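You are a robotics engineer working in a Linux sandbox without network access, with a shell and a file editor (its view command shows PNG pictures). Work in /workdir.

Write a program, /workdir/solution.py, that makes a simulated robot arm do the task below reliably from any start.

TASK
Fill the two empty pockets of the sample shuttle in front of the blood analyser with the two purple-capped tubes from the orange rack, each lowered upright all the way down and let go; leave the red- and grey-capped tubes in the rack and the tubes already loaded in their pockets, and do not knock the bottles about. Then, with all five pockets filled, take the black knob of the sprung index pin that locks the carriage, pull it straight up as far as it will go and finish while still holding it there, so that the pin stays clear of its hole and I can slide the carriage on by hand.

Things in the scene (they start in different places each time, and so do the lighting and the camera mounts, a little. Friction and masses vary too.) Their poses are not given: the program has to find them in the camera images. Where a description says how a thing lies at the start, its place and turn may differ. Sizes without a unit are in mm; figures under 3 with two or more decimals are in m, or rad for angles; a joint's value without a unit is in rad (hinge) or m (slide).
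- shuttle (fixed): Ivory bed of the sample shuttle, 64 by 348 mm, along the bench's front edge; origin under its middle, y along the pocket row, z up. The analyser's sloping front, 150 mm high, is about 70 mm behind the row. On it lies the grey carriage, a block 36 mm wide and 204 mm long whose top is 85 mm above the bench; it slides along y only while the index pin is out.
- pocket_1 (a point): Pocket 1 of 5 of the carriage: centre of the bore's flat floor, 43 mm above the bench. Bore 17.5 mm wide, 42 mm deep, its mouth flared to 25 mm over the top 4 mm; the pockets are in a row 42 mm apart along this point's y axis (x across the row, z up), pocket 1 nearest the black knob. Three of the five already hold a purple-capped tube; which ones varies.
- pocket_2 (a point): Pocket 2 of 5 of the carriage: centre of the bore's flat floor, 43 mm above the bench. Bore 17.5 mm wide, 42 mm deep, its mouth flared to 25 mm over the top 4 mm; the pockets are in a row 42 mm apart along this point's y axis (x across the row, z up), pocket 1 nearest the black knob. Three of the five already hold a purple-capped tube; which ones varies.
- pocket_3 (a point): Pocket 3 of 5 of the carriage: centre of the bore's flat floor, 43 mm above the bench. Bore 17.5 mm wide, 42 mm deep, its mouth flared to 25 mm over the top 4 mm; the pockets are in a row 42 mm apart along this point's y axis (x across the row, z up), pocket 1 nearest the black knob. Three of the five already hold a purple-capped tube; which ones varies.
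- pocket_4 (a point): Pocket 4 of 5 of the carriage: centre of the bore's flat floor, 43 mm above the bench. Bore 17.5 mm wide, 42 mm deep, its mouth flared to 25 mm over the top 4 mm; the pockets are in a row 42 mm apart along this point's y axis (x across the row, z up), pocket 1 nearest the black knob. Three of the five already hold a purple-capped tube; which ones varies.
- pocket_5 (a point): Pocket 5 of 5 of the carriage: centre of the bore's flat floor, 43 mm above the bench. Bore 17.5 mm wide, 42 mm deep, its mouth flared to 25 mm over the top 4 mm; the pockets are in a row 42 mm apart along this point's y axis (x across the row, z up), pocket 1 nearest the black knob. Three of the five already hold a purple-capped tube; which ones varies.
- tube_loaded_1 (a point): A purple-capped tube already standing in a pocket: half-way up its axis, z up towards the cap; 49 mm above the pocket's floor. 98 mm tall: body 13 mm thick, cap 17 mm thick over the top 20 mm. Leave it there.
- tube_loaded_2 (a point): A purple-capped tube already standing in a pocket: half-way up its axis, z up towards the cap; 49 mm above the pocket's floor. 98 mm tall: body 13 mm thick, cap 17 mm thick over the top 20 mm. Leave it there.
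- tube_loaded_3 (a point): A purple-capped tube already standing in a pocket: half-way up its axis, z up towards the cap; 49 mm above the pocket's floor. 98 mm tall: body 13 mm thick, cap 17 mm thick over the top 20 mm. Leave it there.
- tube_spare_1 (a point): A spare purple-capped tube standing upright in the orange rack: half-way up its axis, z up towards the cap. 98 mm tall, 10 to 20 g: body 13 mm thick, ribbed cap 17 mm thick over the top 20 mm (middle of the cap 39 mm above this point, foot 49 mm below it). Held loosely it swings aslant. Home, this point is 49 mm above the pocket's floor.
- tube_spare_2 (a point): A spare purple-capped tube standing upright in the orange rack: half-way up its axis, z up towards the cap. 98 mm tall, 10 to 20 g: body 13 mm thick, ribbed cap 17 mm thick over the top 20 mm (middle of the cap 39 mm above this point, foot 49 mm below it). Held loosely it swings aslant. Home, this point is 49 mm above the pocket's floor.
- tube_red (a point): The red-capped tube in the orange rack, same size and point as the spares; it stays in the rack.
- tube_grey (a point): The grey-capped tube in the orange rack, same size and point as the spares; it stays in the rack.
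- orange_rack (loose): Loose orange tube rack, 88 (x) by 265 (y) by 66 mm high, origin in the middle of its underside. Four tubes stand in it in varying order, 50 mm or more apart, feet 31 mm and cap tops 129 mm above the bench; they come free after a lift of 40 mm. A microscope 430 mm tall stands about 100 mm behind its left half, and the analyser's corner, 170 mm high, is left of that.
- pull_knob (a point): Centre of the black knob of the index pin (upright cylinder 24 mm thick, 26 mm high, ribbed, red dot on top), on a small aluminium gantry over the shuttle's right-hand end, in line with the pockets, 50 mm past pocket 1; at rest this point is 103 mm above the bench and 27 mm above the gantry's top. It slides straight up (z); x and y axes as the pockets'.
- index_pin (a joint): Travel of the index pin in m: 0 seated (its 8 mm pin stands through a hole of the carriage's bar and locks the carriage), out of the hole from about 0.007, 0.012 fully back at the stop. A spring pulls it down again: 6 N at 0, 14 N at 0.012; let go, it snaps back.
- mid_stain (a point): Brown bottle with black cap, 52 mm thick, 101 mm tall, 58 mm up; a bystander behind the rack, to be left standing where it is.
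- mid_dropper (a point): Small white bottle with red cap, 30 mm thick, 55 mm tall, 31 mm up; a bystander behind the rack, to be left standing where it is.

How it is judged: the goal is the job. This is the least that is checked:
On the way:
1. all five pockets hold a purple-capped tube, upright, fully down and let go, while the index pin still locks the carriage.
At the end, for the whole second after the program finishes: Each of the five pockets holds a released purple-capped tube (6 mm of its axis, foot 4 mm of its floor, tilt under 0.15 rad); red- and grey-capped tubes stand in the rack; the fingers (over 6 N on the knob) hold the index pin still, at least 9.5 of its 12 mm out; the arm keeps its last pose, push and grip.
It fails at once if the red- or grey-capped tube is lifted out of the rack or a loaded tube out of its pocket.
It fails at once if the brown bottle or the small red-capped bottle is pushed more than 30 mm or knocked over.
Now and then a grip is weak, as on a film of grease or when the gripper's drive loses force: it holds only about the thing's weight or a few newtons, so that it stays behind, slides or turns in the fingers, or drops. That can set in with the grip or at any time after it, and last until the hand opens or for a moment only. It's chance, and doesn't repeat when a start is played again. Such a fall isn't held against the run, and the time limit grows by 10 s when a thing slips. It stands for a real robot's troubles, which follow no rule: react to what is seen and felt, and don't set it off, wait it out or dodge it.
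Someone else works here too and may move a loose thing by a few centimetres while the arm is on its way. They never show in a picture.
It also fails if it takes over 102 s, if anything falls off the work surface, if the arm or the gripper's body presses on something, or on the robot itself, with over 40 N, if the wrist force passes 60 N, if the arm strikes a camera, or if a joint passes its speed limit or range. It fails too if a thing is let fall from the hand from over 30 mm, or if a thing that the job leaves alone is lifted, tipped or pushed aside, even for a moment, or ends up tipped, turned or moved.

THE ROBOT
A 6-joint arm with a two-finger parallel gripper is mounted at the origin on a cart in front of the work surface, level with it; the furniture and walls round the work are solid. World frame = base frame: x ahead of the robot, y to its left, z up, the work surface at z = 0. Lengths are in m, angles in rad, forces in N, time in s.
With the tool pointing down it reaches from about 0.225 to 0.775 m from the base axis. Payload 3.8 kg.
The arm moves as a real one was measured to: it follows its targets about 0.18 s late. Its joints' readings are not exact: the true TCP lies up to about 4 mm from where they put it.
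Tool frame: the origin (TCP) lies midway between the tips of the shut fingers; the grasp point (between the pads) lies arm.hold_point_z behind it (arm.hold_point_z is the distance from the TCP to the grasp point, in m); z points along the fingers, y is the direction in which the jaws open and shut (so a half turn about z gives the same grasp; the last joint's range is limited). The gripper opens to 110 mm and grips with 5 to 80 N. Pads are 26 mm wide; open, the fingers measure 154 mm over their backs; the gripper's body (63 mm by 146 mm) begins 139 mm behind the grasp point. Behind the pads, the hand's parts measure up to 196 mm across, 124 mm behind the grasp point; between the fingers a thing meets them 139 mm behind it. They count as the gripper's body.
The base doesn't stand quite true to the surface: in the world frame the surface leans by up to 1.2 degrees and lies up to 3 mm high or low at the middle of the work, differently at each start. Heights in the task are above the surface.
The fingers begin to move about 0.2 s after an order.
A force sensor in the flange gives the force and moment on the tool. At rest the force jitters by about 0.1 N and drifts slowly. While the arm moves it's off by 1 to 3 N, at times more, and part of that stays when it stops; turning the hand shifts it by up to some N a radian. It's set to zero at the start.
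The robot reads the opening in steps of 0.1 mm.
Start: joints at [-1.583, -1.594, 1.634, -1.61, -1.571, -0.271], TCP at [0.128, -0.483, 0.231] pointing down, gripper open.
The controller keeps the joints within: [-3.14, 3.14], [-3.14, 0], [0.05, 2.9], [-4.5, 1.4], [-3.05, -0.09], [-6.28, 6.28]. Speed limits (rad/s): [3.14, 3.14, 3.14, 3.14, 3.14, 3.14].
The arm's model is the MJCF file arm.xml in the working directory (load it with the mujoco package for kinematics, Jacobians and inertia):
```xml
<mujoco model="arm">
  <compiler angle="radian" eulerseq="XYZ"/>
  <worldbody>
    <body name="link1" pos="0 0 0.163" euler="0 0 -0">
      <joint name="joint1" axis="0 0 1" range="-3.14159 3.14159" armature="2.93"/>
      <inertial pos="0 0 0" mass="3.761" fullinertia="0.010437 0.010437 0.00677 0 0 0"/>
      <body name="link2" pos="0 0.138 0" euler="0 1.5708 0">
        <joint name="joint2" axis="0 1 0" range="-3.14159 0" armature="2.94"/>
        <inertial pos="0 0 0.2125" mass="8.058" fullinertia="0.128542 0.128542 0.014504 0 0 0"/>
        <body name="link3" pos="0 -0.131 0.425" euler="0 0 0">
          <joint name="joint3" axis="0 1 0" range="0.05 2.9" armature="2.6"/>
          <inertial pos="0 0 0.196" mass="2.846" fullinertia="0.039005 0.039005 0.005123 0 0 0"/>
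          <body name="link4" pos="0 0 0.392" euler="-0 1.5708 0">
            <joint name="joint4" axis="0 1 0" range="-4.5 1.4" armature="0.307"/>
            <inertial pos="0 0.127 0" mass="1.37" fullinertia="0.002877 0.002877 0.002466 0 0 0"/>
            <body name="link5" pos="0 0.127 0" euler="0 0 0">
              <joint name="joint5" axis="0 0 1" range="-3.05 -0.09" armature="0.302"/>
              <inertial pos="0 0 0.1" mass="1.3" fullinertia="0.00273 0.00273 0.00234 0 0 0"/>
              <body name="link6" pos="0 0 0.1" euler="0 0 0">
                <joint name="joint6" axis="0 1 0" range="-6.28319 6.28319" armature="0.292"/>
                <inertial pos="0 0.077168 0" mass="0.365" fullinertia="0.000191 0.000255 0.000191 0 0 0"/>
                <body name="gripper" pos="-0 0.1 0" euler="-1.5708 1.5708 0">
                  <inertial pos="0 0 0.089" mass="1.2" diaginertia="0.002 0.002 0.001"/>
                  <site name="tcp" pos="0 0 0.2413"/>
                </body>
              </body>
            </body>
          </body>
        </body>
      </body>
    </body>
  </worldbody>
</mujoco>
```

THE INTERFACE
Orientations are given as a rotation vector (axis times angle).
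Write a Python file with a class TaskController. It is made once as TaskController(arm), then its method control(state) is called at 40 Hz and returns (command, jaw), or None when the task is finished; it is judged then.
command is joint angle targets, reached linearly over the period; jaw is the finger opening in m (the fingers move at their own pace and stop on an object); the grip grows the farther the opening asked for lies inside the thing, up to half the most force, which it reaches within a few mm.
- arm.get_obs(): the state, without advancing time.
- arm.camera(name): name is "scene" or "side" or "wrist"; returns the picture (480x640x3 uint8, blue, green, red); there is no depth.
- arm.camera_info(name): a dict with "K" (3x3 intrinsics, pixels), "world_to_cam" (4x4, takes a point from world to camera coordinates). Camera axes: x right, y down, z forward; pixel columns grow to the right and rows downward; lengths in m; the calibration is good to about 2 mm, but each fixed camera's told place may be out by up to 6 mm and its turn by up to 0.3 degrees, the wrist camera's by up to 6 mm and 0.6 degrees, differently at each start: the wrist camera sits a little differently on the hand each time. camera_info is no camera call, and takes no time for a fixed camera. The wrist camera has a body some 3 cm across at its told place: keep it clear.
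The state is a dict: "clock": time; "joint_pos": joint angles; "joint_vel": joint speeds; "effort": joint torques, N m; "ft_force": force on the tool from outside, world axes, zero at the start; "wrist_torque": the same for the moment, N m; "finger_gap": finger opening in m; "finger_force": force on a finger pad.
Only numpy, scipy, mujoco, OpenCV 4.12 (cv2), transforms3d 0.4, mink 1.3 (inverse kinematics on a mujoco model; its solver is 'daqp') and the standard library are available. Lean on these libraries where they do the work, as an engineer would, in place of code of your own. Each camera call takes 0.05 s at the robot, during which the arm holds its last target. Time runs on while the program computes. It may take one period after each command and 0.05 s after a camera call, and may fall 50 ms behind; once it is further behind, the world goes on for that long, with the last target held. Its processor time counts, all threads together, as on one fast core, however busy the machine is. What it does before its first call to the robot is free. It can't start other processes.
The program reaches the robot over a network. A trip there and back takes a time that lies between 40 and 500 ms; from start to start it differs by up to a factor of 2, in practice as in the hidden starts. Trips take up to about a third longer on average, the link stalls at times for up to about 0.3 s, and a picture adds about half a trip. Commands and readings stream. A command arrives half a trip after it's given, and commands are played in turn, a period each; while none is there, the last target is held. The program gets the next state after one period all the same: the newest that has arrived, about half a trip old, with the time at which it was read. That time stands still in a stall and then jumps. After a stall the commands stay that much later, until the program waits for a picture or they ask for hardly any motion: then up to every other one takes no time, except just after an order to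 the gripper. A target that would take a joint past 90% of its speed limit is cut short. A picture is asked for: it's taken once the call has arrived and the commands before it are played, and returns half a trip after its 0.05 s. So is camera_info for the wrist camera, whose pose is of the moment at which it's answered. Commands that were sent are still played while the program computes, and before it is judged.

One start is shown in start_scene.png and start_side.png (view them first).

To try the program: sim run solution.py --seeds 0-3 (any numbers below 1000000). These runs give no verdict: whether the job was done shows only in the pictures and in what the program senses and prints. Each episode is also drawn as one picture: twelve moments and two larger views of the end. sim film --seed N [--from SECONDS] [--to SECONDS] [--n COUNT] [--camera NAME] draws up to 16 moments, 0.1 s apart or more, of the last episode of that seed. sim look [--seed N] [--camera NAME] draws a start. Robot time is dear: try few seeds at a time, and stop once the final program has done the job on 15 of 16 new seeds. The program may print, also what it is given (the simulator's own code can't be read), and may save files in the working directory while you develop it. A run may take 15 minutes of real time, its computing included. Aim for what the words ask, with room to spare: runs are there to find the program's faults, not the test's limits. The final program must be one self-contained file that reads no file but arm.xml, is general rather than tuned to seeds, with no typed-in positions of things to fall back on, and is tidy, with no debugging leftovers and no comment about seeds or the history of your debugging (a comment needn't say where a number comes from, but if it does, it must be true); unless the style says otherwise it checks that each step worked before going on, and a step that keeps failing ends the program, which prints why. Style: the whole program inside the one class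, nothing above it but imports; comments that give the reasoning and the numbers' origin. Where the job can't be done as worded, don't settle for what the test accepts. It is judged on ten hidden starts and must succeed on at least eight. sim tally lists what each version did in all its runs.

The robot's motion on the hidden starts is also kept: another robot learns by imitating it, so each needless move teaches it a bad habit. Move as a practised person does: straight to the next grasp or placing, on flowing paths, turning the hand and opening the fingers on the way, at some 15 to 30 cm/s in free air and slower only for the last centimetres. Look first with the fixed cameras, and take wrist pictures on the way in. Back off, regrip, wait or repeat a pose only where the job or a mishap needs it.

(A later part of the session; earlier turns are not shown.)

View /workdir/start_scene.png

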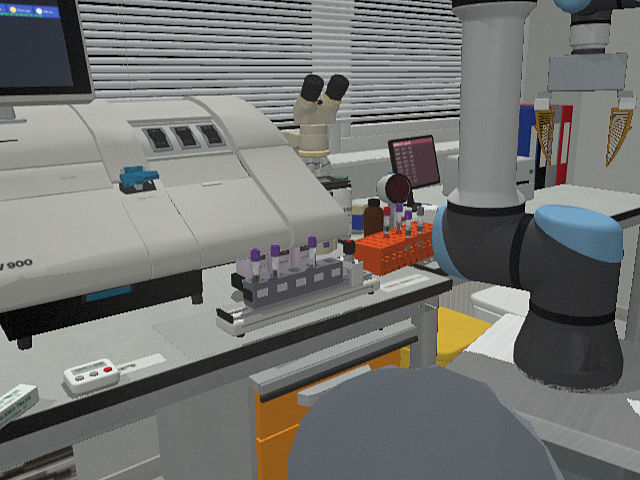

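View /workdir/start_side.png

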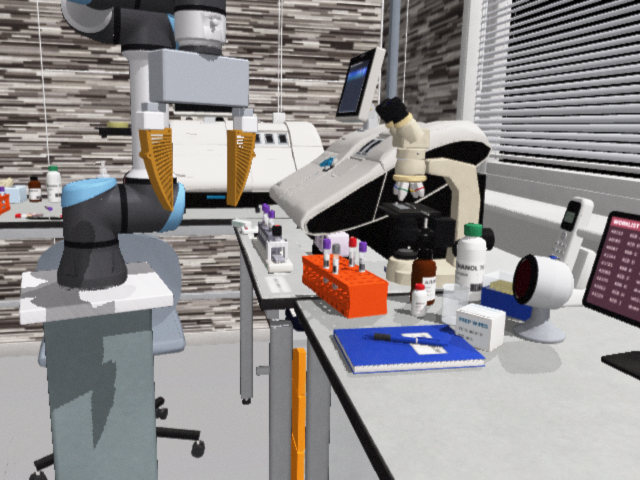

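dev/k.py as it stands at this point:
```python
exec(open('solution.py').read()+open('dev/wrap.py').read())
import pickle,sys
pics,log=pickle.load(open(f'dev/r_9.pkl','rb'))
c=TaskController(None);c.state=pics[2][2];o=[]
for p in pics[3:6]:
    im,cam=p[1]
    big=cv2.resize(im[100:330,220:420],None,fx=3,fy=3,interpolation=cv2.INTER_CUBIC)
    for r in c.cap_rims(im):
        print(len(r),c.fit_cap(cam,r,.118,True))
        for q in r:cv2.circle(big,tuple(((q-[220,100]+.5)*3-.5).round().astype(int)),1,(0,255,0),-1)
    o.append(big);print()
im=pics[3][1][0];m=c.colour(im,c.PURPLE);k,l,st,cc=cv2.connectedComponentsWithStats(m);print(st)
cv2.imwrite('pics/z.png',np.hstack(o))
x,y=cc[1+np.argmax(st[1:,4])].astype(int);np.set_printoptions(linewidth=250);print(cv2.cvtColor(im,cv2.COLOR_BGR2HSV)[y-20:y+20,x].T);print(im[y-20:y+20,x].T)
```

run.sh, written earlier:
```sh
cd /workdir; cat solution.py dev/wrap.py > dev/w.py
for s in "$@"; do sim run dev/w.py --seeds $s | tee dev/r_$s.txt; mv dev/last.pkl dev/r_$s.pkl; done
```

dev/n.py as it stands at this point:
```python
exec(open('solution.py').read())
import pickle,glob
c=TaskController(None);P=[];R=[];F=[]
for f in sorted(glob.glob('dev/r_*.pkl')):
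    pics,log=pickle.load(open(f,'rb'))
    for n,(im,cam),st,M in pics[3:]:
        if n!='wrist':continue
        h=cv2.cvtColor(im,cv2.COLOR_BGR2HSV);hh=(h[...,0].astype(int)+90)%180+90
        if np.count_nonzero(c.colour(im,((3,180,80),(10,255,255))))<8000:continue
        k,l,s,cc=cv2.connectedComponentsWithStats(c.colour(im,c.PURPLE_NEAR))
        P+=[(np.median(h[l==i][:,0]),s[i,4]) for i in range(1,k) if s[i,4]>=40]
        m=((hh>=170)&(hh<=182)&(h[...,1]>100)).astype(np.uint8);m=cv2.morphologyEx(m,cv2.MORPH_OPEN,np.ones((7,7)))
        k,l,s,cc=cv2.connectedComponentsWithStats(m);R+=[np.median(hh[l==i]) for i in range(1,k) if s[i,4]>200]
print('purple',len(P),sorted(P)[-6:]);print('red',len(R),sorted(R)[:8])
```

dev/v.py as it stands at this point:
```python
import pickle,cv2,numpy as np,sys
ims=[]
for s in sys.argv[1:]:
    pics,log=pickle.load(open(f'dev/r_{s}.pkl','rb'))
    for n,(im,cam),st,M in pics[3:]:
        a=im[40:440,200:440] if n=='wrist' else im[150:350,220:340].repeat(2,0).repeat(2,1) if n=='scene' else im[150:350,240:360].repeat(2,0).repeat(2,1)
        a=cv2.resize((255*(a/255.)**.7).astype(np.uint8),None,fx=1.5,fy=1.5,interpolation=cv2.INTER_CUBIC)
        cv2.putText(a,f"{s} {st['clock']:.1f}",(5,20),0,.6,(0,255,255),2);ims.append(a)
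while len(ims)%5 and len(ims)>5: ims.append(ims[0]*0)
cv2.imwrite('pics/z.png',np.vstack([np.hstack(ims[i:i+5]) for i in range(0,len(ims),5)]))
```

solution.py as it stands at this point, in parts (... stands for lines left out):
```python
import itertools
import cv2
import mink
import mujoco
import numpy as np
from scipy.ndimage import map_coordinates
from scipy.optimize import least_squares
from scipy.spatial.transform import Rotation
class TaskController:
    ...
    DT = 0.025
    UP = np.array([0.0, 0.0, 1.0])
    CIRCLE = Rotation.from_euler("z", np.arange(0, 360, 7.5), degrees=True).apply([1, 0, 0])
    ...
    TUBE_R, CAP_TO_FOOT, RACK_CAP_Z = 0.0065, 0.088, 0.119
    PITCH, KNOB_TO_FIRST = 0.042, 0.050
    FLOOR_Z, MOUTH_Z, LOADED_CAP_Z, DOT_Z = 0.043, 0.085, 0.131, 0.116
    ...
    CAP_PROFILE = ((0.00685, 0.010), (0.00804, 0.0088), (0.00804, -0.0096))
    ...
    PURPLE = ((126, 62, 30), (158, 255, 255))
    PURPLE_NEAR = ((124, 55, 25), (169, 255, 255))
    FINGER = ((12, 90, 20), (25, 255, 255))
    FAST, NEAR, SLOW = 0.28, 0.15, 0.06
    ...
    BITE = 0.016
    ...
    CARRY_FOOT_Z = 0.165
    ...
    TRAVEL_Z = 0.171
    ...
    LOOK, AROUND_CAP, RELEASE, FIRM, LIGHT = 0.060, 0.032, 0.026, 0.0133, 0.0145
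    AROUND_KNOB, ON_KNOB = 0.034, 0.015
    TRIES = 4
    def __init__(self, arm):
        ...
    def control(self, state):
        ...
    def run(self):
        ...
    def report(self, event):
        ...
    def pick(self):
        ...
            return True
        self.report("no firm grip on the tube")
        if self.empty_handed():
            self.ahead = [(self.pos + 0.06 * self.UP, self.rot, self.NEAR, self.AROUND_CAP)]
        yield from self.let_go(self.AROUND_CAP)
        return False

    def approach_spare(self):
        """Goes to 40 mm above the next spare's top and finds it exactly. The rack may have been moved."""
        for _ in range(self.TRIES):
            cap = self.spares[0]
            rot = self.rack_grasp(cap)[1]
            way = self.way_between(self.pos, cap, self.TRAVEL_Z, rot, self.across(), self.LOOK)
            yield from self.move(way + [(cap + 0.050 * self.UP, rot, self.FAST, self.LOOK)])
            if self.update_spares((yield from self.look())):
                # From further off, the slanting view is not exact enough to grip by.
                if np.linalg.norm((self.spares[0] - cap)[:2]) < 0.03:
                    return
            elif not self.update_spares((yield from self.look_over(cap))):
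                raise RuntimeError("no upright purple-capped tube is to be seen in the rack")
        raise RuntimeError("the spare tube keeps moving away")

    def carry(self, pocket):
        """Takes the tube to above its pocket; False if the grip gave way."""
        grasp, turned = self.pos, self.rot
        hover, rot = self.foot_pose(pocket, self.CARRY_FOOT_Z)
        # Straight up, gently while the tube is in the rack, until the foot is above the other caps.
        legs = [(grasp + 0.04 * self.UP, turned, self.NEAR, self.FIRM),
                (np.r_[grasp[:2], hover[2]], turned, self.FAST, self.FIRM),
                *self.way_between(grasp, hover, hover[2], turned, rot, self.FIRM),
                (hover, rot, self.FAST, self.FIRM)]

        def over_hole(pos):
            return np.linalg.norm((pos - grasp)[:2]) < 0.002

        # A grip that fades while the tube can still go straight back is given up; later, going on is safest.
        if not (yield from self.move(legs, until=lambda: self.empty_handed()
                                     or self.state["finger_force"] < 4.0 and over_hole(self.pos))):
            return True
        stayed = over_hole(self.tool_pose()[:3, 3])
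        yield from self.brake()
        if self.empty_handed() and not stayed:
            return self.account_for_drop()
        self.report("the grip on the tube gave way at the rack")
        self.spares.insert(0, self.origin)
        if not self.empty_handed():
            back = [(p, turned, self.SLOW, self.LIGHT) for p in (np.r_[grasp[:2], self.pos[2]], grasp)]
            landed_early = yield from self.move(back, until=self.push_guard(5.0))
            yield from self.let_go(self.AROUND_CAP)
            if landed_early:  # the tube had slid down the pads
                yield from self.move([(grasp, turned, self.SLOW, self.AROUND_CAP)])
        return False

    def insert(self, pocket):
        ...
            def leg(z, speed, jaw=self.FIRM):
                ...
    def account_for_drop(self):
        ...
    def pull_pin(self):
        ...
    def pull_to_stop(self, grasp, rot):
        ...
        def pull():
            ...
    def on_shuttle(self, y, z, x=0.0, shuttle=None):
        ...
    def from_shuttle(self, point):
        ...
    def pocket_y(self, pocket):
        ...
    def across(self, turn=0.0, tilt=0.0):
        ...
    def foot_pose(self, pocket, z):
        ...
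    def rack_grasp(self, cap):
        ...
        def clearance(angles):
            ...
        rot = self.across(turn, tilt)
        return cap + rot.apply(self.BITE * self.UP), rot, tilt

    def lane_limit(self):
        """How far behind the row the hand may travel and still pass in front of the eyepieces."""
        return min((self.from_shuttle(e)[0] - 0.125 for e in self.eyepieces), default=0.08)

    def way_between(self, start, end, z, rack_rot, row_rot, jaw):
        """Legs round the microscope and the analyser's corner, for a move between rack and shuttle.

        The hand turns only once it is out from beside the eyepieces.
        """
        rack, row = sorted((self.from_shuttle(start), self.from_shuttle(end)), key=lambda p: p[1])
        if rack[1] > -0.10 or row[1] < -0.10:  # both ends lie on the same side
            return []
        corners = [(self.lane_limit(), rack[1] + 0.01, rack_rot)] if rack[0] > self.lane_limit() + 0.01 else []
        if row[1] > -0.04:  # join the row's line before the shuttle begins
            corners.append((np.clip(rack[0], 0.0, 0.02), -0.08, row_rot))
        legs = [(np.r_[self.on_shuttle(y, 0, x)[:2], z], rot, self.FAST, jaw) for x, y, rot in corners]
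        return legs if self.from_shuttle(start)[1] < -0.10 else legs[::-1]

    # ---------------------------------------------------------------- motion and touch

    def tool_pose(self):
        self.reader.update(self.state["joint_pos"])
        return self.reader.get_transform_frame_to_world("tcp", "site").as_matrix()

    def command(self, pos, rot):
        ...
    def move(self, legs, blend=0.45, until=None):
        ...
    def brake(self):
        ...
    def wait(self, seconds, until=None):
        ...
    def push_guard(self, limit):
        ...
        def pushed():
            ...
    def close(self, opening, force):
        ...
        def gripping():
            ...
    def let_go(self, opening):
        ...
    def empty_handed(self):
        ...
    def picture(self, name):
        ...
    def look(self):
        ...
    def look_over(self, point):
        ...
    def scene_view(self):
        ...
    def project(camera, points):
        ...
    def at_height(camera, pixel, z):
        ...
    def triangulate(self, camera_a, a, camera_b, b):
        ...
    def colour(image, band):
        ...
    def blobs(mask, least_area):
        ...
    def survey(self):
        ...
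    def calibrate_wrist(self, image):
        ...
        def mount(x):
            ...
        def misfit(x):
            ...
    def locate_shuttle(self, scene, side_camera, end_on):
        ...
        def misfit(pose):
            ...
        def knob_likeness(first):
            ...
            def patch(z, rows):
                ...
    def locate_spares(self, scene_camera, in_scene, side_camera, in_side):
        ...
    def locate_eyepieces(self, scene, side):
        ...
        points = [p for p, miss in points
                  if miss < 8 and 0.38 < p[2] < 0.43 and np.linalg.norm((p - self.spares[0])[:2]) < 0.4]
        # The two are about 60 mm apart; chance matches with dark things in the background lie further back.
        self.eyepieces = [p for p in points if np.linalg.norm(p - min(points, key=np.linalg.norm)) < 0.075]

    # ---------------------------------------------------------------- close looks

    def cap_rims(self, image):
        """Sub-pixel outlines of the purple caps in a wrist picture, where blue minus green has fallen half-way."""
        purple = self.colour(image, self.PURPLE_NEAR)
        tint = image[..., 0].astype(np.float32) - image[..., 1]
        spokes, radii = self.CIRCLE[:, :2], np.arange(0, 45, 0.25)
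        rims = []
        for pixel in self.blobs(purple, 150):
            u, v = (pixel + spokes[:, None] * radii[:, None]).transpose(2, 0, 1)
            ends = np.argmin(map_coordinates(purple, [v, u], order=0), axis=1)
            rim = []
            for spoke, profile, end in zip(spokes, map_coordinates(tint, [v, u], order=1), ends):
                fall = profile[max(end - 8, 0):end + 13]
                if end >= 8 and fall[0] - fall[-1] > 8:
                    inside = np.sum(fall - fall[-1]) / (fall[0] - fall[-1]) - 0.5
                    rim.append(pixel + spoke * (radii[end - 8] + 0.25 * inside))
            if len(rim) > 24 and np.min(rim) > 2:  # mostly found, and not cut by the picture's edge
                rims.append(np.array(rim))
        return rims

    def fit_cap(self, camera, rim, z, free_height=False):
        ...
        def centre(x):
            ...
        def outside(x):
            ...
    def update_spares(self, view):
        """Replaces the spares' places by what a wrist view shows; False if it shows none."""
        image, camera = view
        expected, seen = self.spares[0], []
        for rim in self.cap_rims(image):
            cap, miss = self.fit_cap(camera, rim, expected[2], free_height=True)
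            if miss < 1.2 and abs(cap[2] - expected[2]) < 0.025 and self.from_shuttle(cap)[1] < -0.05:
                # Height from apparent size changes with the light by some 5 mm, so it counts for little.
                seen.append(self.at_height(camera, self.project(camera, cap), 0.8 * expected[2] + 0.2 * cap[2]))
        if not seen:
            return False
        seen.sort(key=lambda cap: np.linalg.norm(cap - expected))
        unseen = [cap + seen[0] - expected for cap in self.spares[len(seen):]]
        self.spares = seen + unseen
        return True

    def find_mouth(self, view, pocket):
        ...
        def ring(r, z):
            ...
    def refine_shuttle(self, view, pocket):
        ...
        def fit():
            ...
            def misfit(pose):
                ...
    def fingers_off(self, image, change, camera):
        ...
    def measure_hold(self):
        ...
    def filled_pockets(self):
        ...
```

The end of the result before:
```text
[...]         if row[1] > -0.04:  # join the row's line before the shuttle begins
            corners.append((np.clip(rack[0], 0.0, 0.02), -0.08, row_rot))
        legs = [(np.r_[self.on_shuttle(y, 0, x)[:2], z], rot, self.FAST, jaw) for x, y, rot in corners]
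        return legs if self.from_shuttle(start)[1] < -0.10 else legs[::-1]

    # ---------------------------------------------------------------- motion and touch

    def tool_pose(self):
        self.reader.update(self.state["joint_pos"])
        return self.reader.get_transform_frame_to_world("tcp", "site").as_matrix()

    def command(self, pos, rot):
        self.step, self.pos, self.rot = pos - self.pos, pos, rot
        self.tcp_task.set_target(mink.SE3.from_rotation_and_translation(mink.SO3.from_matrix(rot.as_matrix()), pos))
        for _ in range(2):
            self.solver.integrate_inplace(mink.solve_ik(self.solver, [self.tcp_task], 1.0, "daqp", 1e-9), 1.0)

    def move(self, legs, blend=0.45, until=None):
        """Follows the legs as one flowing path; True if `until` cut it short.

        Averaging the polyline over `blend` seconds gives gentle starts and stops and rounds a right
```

```bash
cd /workdir; python - <<'E'
s=open('solution.py').read()
def cut(a,b,new):
    global s
    i=s.index(a);j=s.index(b,i) if b else len(s);s=s[:i]+new+s[j:]
def rep(a,b):
    global s
    assert s.count(a)==1,(a,s.count(a));s=s.replace(a,b)
cut("    def way_between","    # ---------------------------------------------------------------- motion",'''    def way_out(self, start, goal, z, rack_rot, row_rot, jaw):
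        """The legs, if any are needed, that lead from the rack round the microscope and the analyser's corner.

        The hand turns only once it is out from beside the eyepieces.
        """
        (x, y, _), (goal_x, goal_y, _) = self.from_shuttle(start), self.from_shuttle(goal)
        lane, corners = self.lane_limit(), []
        if x > lane + 0.01 and goal_x < lane and goal_y > y + 0.05:
            corners.append((lane, y + 0.01, rack_rot))
        if goal_y > self.KNOB_TO_FIRST / 2:  # the analyser comes to within 45 mm of the row: join its line early
            corners.append((np.clip(x, 0.0, 0.02), max(-0.08, y + 0.04), row_rot))
        return [(np.r_[self.on_shuttle(along, 0, back)[:2], z], rot, self.FAST, jaw) for back, along, rot in corners]

''')
rep("way = self.way_between(self.pos, cap, self.TRAVEL_Z, rot, self.across(), self.LOOK)","way = self.way_out(cap, self.pos, self.TRAVEL_Z, rot, self.across(), self.LOOK)[::-1]")
rep("*self.way_between(grasp","*self.way_out(grasp")
rep('''            if miss < 1.2 and abs(cap[2] - expected[2]) < 0.025 and self.from_shuttle(cap)[1] < -0.05:
''','''            on_carriage = self.from_shuttle(cap)[1] > self.KNOB_TO_FIRST / 2
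            if miss < 1.2 and abs(cap[2] - expected[2]) < 0.025 and not on_carriage:
''')
open('solution.py','w').write(s)
E
grep -n way_between solution.py; sim run solution.py --seeds 300-303
```

```text
seed 300: ran (28.29 s)
  peaks (forces smoothed over 0.04 s; joint_speed as a share of its limit): {'wrist_N': 24.8, 'joint_speed': 0.34}
  printed:
    26.9 s: done: five pockets filled, and the pin is held at its stop
seed 301: ran (11.73 s)
  peaks (forces smoothed over 0.04 s; joint_speed as a share of its limit): {'wrist_N': 1.48, 'joint_speed': 0.33}
  printed:
    10.4 s: stopped: the spare tube keeps moving away
seed 302: ran (25.24 s)
  peaks (forces smoothed over 0.04 s; joint_speed as a share of its limit): {'wrist_N': 23.19, 'joint_speed': 0.33}
  printed:
    23.9 s: done: five pockets filled, and the pin is held at its stop
seed 303: ran (26.07 s)
  peaks (forces smoothed over 0.04 s; joint_speed as a share of its limit): {'wrist_N': 24.43, 'joint_speed': 0.3}
  printed:
    24.7 s: done: five pockets filled, and the pin is held at its stop
seed 300 drawn, picture: /workdir/pics/film_45_300.png
seed 301 drawn, picture: /workdir/pics/film_45_301.png
seed 302 drawn, picture: /workdir/pics/film_45_302.png
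seed 303 drawn, picture: /workdir/pics/film_45_303.png
4 run
```

```bash
cd /workdir; bash dev/run.sh 301; sed -i 's/r_9.pkl/r_301.pkl/' dev/k.py; python dev/k.py
```

View /workdir/pics/z.png

```text
seed 301: ran (11.73 s)
  peaks (forces smoothed over 0.04 s; joint_speed as a share of its limit): {'wrist_N': 1.48, 'joint_speed': 0.33}
  printed:
    10.4 s: stopped: the spare tube keeps moving away
seed 301 drawn, picture: /workdir/pics/film_46_301.png
1 run
48 (array([ 0.46884174, -0.27804238,  0.11747344]), np.float64(0.40936326699446113))
37 (array([ 0.40378878, -0.23102646,  0.10473173]), np.float64(5.180188750784907))

48 (array([ 0.47249033, -0.2698087 ,  0.10824114]), np.float64(3.589368023632872))
48 (array([ 0.43516436, -0.33998213,  0.33125104]), np.float64(7.845524331242808))

48 (array([ 0.46929984, -0.27637587,  0.11515283]), np.float64(0.12411675115926357))
48 (array([ 0.40076013, -0.2327071 ,  0.10968402]), np.float64(0.26834804786968647))

[[     0      0    640    480 306591]
 [   178    212     31     27    607]
 [   205    215      1      1      1]
 [   314    254      1      1      1]]
[[  7   7   8   9  12   9 166 157 155 154 154 151 146 142 141 140 141 140 140 140 140 141 140 141 141 140 140 140 141 142 141 140 140 140 147   8  17  17  17  17]
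 [184 154 115  77  56  42  52  96 101 105 105 106 115 127 132 134 134 135 134 134 133 134 133 133 134 132 134 134 129 122 133 133 133 116  53  27  34  34  34  34]
 [240 235 226 212 197 163 108  80  78  78  78  82 104 131 153 167 171 172 175 175 175 175 174 171 170 170 169 160 136 121 144 165 171 174 173 190 195 195 195 196]]
[[ 67  93 124 148 154 136  96  73  73  74  74  81 104 131 153 167 171 172 175 175 175 175 174 171 170 170 169 160 136 121 144 165 171 174 173 170 169 169 169 170]
 [107 127 150 168 171 144  86  50  47  46  46  48  57  66  74  79  81  81  83  83  84  83  83  82  81  82  80  76  67  63  69  79  82  95 137 175 184 184 184 185]
 [240 235 226 212 197 163 108  80  78  78  78  82  97 114 130 139 143 143 145 145 145 146 145 143 143 142 140 133 116 106 122 137 142 149 170 190 195 195 195 196]]
```

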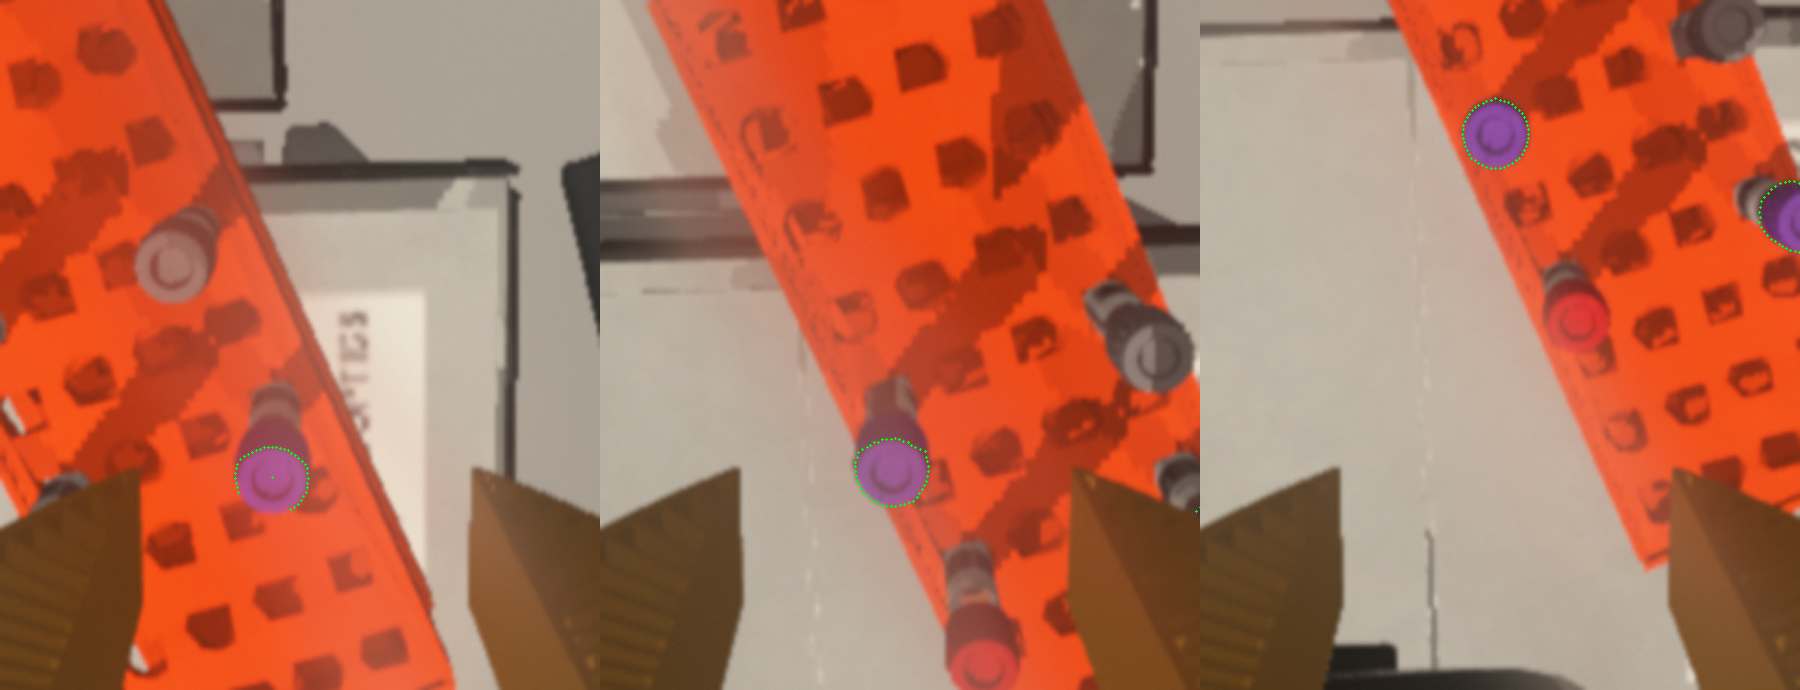

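```bash
cd /workdir; cp solution.py dev/v3.py; python - <<'E'
s=open('solution.py').read()
def cut(a,b,new):
    global s
    i=s.index(a);j=s.index(b,i) if b else len(s);s=s[:i]+new+s[j:]
def rep(a,b):
    global s
    assert s.count(a)==1,(a,s.count(a));s=s.replace(a,b)
cut("    def cap_rims","                fall = profile",'''    def cap_rims(self, image):
        """Sub-pixel outlines of the purple caps in a wrist picture, where their tint has fallen half-way."""
        # The tint is about zero for grey and for the rack's orange, so glare of either does not move a rim.
        blue, green, red = cv2.split(image.astype(np.float32))
        tint = blue - green + 0.27 * (red - green)
        spokes, radii = self.CIRCLE[:, :2], np.arange(0, 45, 0.25)
        rims = []
        for pixel in self.blobs(self.colour(image, self.PURPLE_NEAR), 150):
            u, v = (pixel + spokes[:, None] * radii[:, None]).transpose(2, 0, 1)
            profiles = map_coordinates(tint, [v, u], order=1)
            # A cap's shaded side keeps about a third of its top's tint.
            ends = np.argmax(profiles < max(12, 0.18 * np.median(profiles[:, :24])), axis=1)
            rim = []
            for spoke, profile, end in zip(spokes, profiles, ends):
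''')
rep("fall = profile[max(end - 8, 0):end + 13]","fall = profile[max(end - 12, 0):end + 9]")
rep("if end >= 8 and","if end >= 12 and");rep("radii[end - 8]","radii[end - 12]")
cut("    def approach_spare","    def carry",'''    def approach_spare(self):
        """Goes to 40 mm above the next spare's top and finds it exactly. The rack may have been moved."""
        def way_in():
            cap = self.spares[0]
            rot = self.rack_grasp(cap)[1]
            return (self.way_out(cap, self.pos, self.TRAVEL_Z, rot, self.across(), self.LOOK)[::-1]
                    + [(cap + 0.050 * self.UP, rot, self.FAST, self.LOOK)])

        for _ in range(self.TRIES):
            expected = self.spares[0]
            yield from self.move(way_in())
            if not self.update_spares((yield from self.look())):
                if not self.update_spares((yield from self.look_over(expected))):
                    raise RuntimeError("no upright purple-capped tube is to be seen in the rack")
                self.ahead = way_in()
                return
            # From further off, this low, slanting view is not exact enough to grip by.
            if np.linalg.norm((self.spares[0] - expected)[:2]) < 0.03:
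                return
        raise RuntimeError("the spare tube keeps moving away")

''')
open('solution.py','w').write(s)
E
cat > dev/o.py <<'E'
import pickle,glob,numpy as np
np.set_printoptions(precision=1,suppress=True)
def load(f):
    g={};exec(open(f).read(),g);return g['TaskController'](None)
a,b=load('dev/v3.py'),load('solution.py');D=[];M=[]
for f in sorted(glob.glob('dev/r_*.pkl')):
    pics,log=pickle.load(open(f,'rb'))
    for n,(im,cam),st,_ in pics[3:]:
        if n!='wrist':continue
        rack=-np.linalg.solve(cam[:,:3],cam[:,3])[1]<-.27;z=.119 if rack else .131
        A=[(*a.fit_cap(cam,r,z),a.fit_cap(cam,r,z,True),r.mean(0)) for r in a.cap_rims(im)]
        for r in b.cap_rims(im):
            p,m=b.fit_cap(cam,r,z);pf,mf=b.fit_cap(cam,r,z,True)
            o=min(A,key=lambda x:np.linalg.norm(x[0]-p),default=None)
            if rack:
                if mf<1.2 and o[2][1]<1.2:D.append(np.r_[(p-o[0])[:2],pf[2]-o[2][0][2],pf[2]]*1000);M.append(mf)
                else:print(f,st['clock'],r.mean(0),'new',pf*1000,round(mf,2),'old',round(o[2][1],2))
            elif r.mean(0)[1]<250 and (m>.7 or o[1]>.7):print('  loaded',f,r.mean(0),round(m,2),round(o[1],2),(p-o[0])*1000)
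D=np.array(D);print(len(D),D.mean(0),D.std(0),abs(D).max(0),np.percentile(M,[50,90,100]).round(2).tolist())
E
python dev/o.py
```

```text
  loaded dev/r_0.pkl [323.9  79.7] 0.37 0.73 [0.  0.2 0. ]
  loaded dev/r_200.pkl [322.4 180.9] 1.1 0.33 [0.1 0.9 0. ]
  loaded dev/r_206.pkl [310.8  62.8] 0.71 0.43 [-0.2  0.1  0. ]
dev/r_301.pkl 2.9583 [310.3 257.3] new [ 402.1 -235.9  118.9] 0.25 old 5.18
dev/r_301.pkl 4.125 [316.8 255. ] new [ 469.8 -278.4  118.5] 0.4 old 3.58
dev/r_301.pkl 4.125 [431.9 273.2] new [ 404.4 -264.2  154.2] 6.88 old 7.83
dev/r_301.pkl 6.6083 [318.7 251.7] new [ 469.4 -277.6  115. ] 0.41 old 3.4
dev/r_301.pkl 6.6083 [433.8 272.5] new [ 397.  -224.7   89.8] 8.91 old 9.22
dev/r_301.pkl 9.0833 [318.7 251.7] new [ 469.3 -277.9  115.9] 0.41 old 3.66
dev/r_301.pkl 9.0833 [434.  272.5] new [ 396.9 -224.5   89.1] 8.9 old 8.77
  loaded dev/r_5.pkl [324.6  50.6] 0.74 0.33 [ 0.2 -0.2  0. ]
  loaded dev/r_5.pkl [323.4 173.5] 0.94 0.27 [-0.   0.6  0. ]
dev/r_6.pkl 2.6 [266.6 343.4] new [ 461.2 -274.4  109.9] 7.16 old 7.1
  loaded dev/r_6.pkl [335.2 184.5] 0.76 0.22 [0. 0. 0.]
  loaded dev/r_6.pkl [322.6 180.6] 0.89 0.27 [ 0.  -0.1  0. ]
  loaded dev/r_9.pkl [315.1  55.9] 1.8 0.64 [-0.3 -1.8  0. ]
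  loaded dev/r_9.pkl [325.5  55.5] 1.63 0.74 [-0.3 -1.1  0. ]
  loaded dev/r_9.pkl [325.2 117.6] 0.71 0.33 [-0.1  0.3  0. ]
  loaded dev/r_9.pkl [324.6 175.6] 0.82 0.43 [-0.1  0.8  0. ]
65 [  0.1   0.1  -1.2 118.7] [0.1 0.1 1.9 5.2] [  1.    0.8   6.6 127.5] [0.29, 0.46, 0.56]
```

```bash
cd /workdir; cp solution.py dev/v4.py; for v in "15, 0.22" "18, 0.22" "18, 0.26" "21, 0.24"; do sed "s/max(12, 0.18/max($v/" dev/v4.py > dev/t.py; echo "== $v"; sed "s/load('solution.py')/load('dev\/t.py')/" dev/o.py > dev/o2.py; python dev/o2.py | grep -v -e '43[134]\.' -e 266.6; done; python - <<'E'
import pickle,cv2,numpy as np
np.set_printoptions(linewidth=250,precision=0,suppress=True)
for s,u,v in((9,315,56),(200,322,181),(301,310,257),(9,314,249)):
  pics,_=pickle.load(open(f'dev/r_{s}.pkl','rb'))
  for n,(im,cam),st,_ in pics[3:]:
    if n=='wrist' and im[v,u,0]>im[v,u,1]+12:
        b,g,r=im[v-24:v+24,u].astype(float).T;print(s,b-g+.27*(r-g));break
E
```

```text
== 15, 0.22
  loaded dev/r_0.pkl [323.9  79.7] 0.35 0.73 [0.  0.2 0. ]
  loaded dev/r_1.pkl [315.4 183.5] 0.72 0.29 [0.2 0.6 0. ]
  loaded dev/r_200.pkl [322.4 180.9] 1.18 0.33 [0.1 1.1 0. ]
  loaded dev/r_202.pkl [317.8 182.2] 0.83 0.23 [0.2 0.6 0. ]
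  loaded dev/r_203.pkl [333.4  66.6] 0.8 0.28 [-0.   0.1  0. ]
  loaded dev/r_203.pkl [321.5  63. ] 0.8 0.24 [-0.3 -0.6  0. ]
  loaded dev/r_203.pkl [321.1 179.4] 0.97 0.29 [0.1 0.9 0. ]
  loaded dev/r_204.pkl [315.  189.8] 0.75 0.25 [-0. -0.  0.]
  loaded dev/r_206.pkl [310.7  62.7] 0.93 0.43 [ 0.1 -0.7  0. ]
  loaded dev/r_206.pkl [310.8 180.8] 0.77 0.36 [0.1 0.4 0. ]
dev/r_301.pkl 2.9583 [310.3 257.4] new [ 402.3 -235.6  117.8] 0.24 old 5.18
dev/r_301.pkl 4.125 [316.8 255. ] new [ 470.  -277.9  117.2] 0.36 old 3.58
dev/r_301.pkl 6.6083 [318.7 251.7] new [ 469.5 -277.4  114.4] 0.41 old 3.4
dev/r_301.pkl 9.0833 [318.7 251.7] new [ 469.4 -277.7  115.3] 0.43 old 3.66
  loaded dev/r_5.pkl [330.1  48.1] 1.3 0.42 [ 0.  -0.1  0. ]
  loaded dev/r_5.pkl [324.6  50.3] 1.42 0.33 [ 0.1 -0.1  0. ]
  loaded dev/r_5.pkl [323.4 173.5] 1.13 0.27 [-0.   0.7  0. ]
  loaded dev/r_6.pkl [336.8  60.8] 0.82 0.31 [-0.3 -0.5  0. ]
  loaded dev/r_6.pkl [335.3 184.6] 0.86 0.22 [ 0. -0.  0.]
  loaded dev/r_6.pkl [322.6 180.6] 1.03 0.27 [0.1 0.9 0. ]
  loaded dev/r_9.pkl [315.1  55.8] 2.04 0.64 [-0.4 -2.3  0. ]
  loaded dev/r_9.pkl [325.5  55.3] 2.0 0.74 [-0.6 -1.6  0. ]
  loaded dev/r_9.pkl [325.2 117.6] 0.74 0.33 [-0.1  0.3  0. ]
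  loaded dev/r_9.pkl [324.6 175.7] 1.03 0.43 [-0.1  1.   0. ]
65 [  0.1   0.1  -1.9 118.1] [0.2 0.2 2.1 5.4] [  1.    1.    8.2 127.1] [0.29, 0.45, 0.58]
== 18, 0.22
  loaded dev/r_0.pkl [323.9  79.7] 0.34 0.73 [-0.   0.2  0. ]
  loaded dev/r_1.pkl [315.4 183.5] 0.73 0.29 [0.2 0.6 0. ]
  loaded dev/r_200.pkl [322.4 180.9] 1.18 0.33 [0.1 1.1 0. ]
  loaded dev/r_202.pkl [317.8 182.2] 0.83 0.23 [0.2 0.6 0. ]
  loaded dev/r_203.pkl [333.4  66.6] 0.8 0.28 [-0.   0.1  0. ]
  loaded dev/r_203.pkl [321.5  63. ] 0.8 0.24 [-0.3 -0.6  0. ]
  loaded dev/r_203.pkl [321.1 179.4] 0.97 0.29 [0.1 0.9 0. ]
  loaded dev/r_204.pkl [315.  189.8] 0.75 0.25 [-0. -0.  0.]
  loaded dev/r_206.pkl [310.7  62.6] 1.1 0.43 [ 0.1 -0.9  0. ]
  loaded dev/r_206.pkl [310.9 123.4] 0.7 0.31 [ 0.3 -0.2  0. ]
  loaded dev/r_206.pkl [310.8 180.8] 0.82 0.36 [0.1 0.4 0. ]
dev/r_301.pkl 2.9583 [310.3 257.4] new [ 402.3 -235.5  117.7] 0.26 old 5.18
dev/r_301.pkl 4.125 [316.8 255.1] new [ 470.2 -277.2  115. ] 0.45 old 3.58
dev/r_301.pkl 6.6083 [318.7 251.7] new [ 469.6 -277.1  113.3] 0.37 old 3.4
dev/r_301.pkl 9.0833 [318.7 251.8] new [ 469.5 -277.2  113.8] 0.42 old 3.66
  loaded dev/r_5.pkl [330.1  48.1] 1.3 0.42 [ 0.  -0.1  0. ]
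  loaded dev/r_5.pkl [324.6  50.3] 1.42 0.33 [ 0.1 -0.1  0. ]
  loaded dev/r_5.pkl [323.4 173.5] 1.13 0.27 [-0.   0.7  0. ]
dev/r_6.pkl 2.6 [266.5 343.4] new [ 460.9 -274.8  106.7] 6.84 old 7.1
  loaded dev/r_6.pkl [336.8  60.8] 0.82 0.31 [-0.3 -0.5  0. ]
  loaded dev/r_6.pkl [335.3 184.6] 0.86 0.22 [ 0. -0.  0.]
  loaded dev/r_6.pkl [322.6 180.6] 1.03 0.27 [0.1 0.9 0. ]
  loaded dev/r_9.pkl [315.1  55.8] 2.04 0.64 [-0.4 -2.3  0. ]
  loaded dev/r_9.pkl [325.5  55.3] 2.0 0.74 [-0.6 -1.6  0. ]
  loaded dev/r_9.pkl [325.2 117.6] 0.74 0.33 [-0.1  0.3  0. ]
  loaded dev/r_9.pkl [324.6 175.7] 1.26 0.43 [ 0.1 -0.1  0. ]
65 [  0.1   0.1  -2.  117.9] [0.2 0.2 2.1 5.3] [  1.    1.    8.2 126.8] [0.28, 0.45, 0.58]
== 18, 0.26
  loaded dev/r_0.pkl [323.9  79.7] 0.34 0.73 [-0.   0.2  0. ]
  loaded dev/r_1.pkl [315.4 183.5] 0.84 0.29 [0.2 0.7 0. ]
  loaded dev/r_10.pkl [312.9  70.3] 0.76 0.22 [-0.2 -0.8  0. ]
  loaded dev/r_200.pkl [322.4 181. ] 1.23 0.33 [-0.2 -0.2  0. ]
  loaded dev/r_202.pkl [317.8 182.2] 0.97 0.23 [0.2 0.8 0. ]
  loaded dev/r_203.pkl [333.5  66.5] 1.31 0.28 [-0.8 -1.   0. ]
  loaded dev/r_203.pkl [321.6  62.9] 1.07 0.24 [-0.5 -0.9  0. ]
  loaded dev/r_203.pkl [321.1 179.5] 1.15 0.29 [0.  1.1 0. ]
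  loaded dev/r_204.pkl [315.  189.8] 0.88 0.25 [-0.  -0.1  0. ]
  loaded dev/r_206.pkl [310.7  62.6] 1.21 0.43 [-0.2  0.1  0. ]
  loaded dev/r_206.pkl [310.9 123.4] 0.71 0.31 [ 0.3 -0.2  0. ]
  loaded dev/r_206.pkl [310.8 180.8] 0.88 0.36 [0.1 0.5 0. ]
  loaded dev/r_209.pkl [323.2  62.4] 0.75 0.25 [-0.1 -0.6  0. ]
  loaded dev/r_209.pkl [321.9 181.5] 0.86 0.26 [0.1 0.8 0. ]
dev/r_301.pkl 2.9583 [310.3 257.4] new [ 402.5 -234.9  115.8] 0.24 old 5.18
dev/r_301.pkl 4.125 [316.8 255.1] new [ 470.4 -276.4  112.5] 0.46 old 3.58
dev/r_301.pkl 6.6083 [318.7 251.8] new [ 469.6 -276.9  112.8] 0.38 old 3.4
dev/r_301.pkl 9.0833 [318.7 251.8] new [ 469.5 -277.1  113.6] 0.44 old 3.66
  loaded dev/r_5.pkl [330.2  47.7] 2.26 0.42 [ 0.  -0.1  0. ]
  loaded dev/r_5.pkl [324.6  50. ] 1.93 0.33 [ 0.1 -0.1  0. ]
  loaded dev/r_5.pkl [323.4 173.6] 1.23 0.27 [0.  0.8 0. ]
dev/r_6.pkl 2.6 [266.5 343.4] new [ 460.9 -274.8  106.7] 6.84 old 7.1
  loaded dev/r_6.pkl [336.9  60.7] 1.09 0.31 [-0.5 -0.7  0. ]
  loaded dev/r_6.pkl [335.3 184.7] 1.34 0.22 [ 0.  -0.1  0. ]
  loaded dev/r_6.pkl [322.6 180.7] 1.39 0.27 [-0.  -0.3  0. ]
  loaded dev/r_9.pkl [315.1  55.6] 2.17 0.64 [-0.4 -2.5  0. ]
  loaded dev/r_9.pkl [325.5  55.2] 2.13 0.74 [-0.7 -1.8  0. ]
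  loaded dev/r_9.pkl [325.2 117.6] 0.77 0.33 [-0.1  0.3  0. ]
  loaded dev/r_9.pkl [324.6 175.7] 1.26 0.43 [ 0.1 -0.1  0. ]
65 [  0.1   0.2  -2.6 117.3] [0.2 0.2 2.4 5.6] [  1.1   1.2  10.1 126.8] [0.29, 0.46, 0.6]
== 21, 0.24
  loaded dev/r_0.pkl [323.9  79.6] 0.3 0.73 [-0.   0.2  0. ]
  loaded dev/r_1.pkl [315.4 183.5] 0.84 0.29 [0.2 0.7 0. ]
  loaded dev/r_10.pkl [312.9  70.4] 0.72 0.22 [-0.2 -0.7  0. ]
  loaded dev/r_126.pkl [317.8  61. ] 0.73 0.22 [-0.1 -0.5  0. ]
  loaded dev/r_126.pkl [317.  177.9] 0.83 0.28 [0.  0.8 0. ]
  loaded dev/r_200.pkl [322.4 180.9] 1.24 0.33 [0.1 1.1 0. ]
  loaded dev/r_202.pkl [317.8 182.2] 0.82 0.23 [0.3 0.6 0. ]
  loaded dev/r_203.pkl [333.5  66.5] 0.82 0.28 [-0.   0.1  0. ]
  loaded dev/r_203.pkl [321.5  63. ] 0.9 0.24 [-0.4 -0.7  0. ]
  loaded dev/r_203.pkl [321.1 179.4] 1.06 0.29 [0.1 1.  0. ]
  loaded dev/r_204.pkl [315.  189.8] 0.86 0.25 [-0.  -0.1  0. ]
  loaded dev/r_206.pkl [310.7  62.5] 1.28 0.43 [ 0.1 -1.   0. ]
  loaded dev/r_206.pkl [310.9 123.4] 0.71 0.31 [ 0.3 -0.2  0. ]
  loaded dev/r_206.pkl [310.8 180.8] 0.93 0.36 [0.2 0.5 0. ]
  loaded dev/r_209.pkl [321.9 181.5] 0.74 0.26 [0.1 0.6 0. ]
dev/r_301.pkl 2.9583 [310.3 257.4] new [ 402.6 -234.8  115.3] 0.22 old 5.18
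dev/r_301.pkl 4.125 [317.2 256. ] new [ 470.6 -276.   111.2] 0.49 old 3.58
dev/r_301.pkl 6.6083 [318.9 252.1] new [ 470.  -275.4  108.3] 0.58 old 3.4
dev/r_301.pkl 9.0833 [319.  252.4] new [ 470.  -275.3  108. ] 0.66 old 3.66
  loaded dev/r_5.pkl [330.2  47.8] 2.0 0.42 [ 0.  -0.1  0. ]
  loaded dev/r_5.pkl [324.6  50.2] 1.56 0.33 [ 0.1 -0.1  0. ]
  loaded dev/r_5.pkl [323.4 173.5] 1.16 0.27 [-0.   0.7  0. ]
dev/r_6.pkl 2.6 [266.5 343.4] new [ 461.3 -274.1  105.1] 6.76 old 7.1
  loaded dev/r_6.pkl [336.9  60.8] 0.92 0.31 [-0.4 -0.6  0. ]
  loaded dev/r_6.pkl [335.3 184.6] 1.05 0.22 [ 0. -0.  0.]
  loaded dev/r_6.pkl [322.6 180.6] 1.16 0.27 [0.1 1.  0. ]
  loaded dev/r_9.pkl [315.1  55.7] 2.09 0.64 [-0.4 -2.3  0. ]
  loaded dev/r_9.pkl [325.5  55.2] 2.13 0.74 [-0.7 -1.8  0. ]
  loaded dev/r_9.pkl [325.2 117.6] 0.76 0.33 [-0.1  0.3  0. ]
  loaded dev/r_9.pkl [324.6 175.8] 1.41 0.43 [ 0.1 -0.1  0. ]
65 [  0.1   0.2  -2.5 117.4] [0.2 0.2 2.1 5.3] [  1.1   1.1   9.  126.4] [0.28, 0.45, 0.58]
9 [-2. -3. -4. -3. -3. -3. -2. -2. -3.  1. 16. 54. 85. 91. 89. 76. 61. 74. 89. 94. 94. 94. 94. 95. 95. 94. 92. 91. 86. 81. 86. 91. 92. 85. 64. 38. 25. 21. 14.  5.  0.  1. -0. -0.  0. -1. -1. -0.]
200 [  4.   4.   4.   3.   3.   4.   4.   3.   3.   2.   3.   5.  23.  56.  76.  93. 110. 119. 121. 111. 105. 120. 127. 127. 126. 129. 129. 129. 131. 128. 115. 110. 122. 125. 108.  63.  18.   6.   5.   2.   3.   2.   3.   2.   3.   3.   5.   5.]
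301 [ 5.  3.  2.  2.  4.  8. 11. 19. 24. 28. 27. 28. 28. 30. 31. 40. 59. 75. 78. 80. 82. 82. 83. 82. 81. 80. 80. 80. 80. 78. 75. 68. 51. 52. 69. 80. 80. 67. 32.  6.  2.  1.  0.  0.  1. -1.  1. -0.]
9 [ -3.  -2.  -3.  -2.  -3.  -3.  -2.  -0.   4.   7.  16.  26.  29.  30.  31.  32.  32.  34.  36.  44.  53.  56.  55.  53.  51.  56.  56.  56.  56.  56.  57.  57.  57.  58.  61.  67.  72.  77.  95. 102. 101.  87.  55.  12.  -7.  -9.  -9.  -9.]
```

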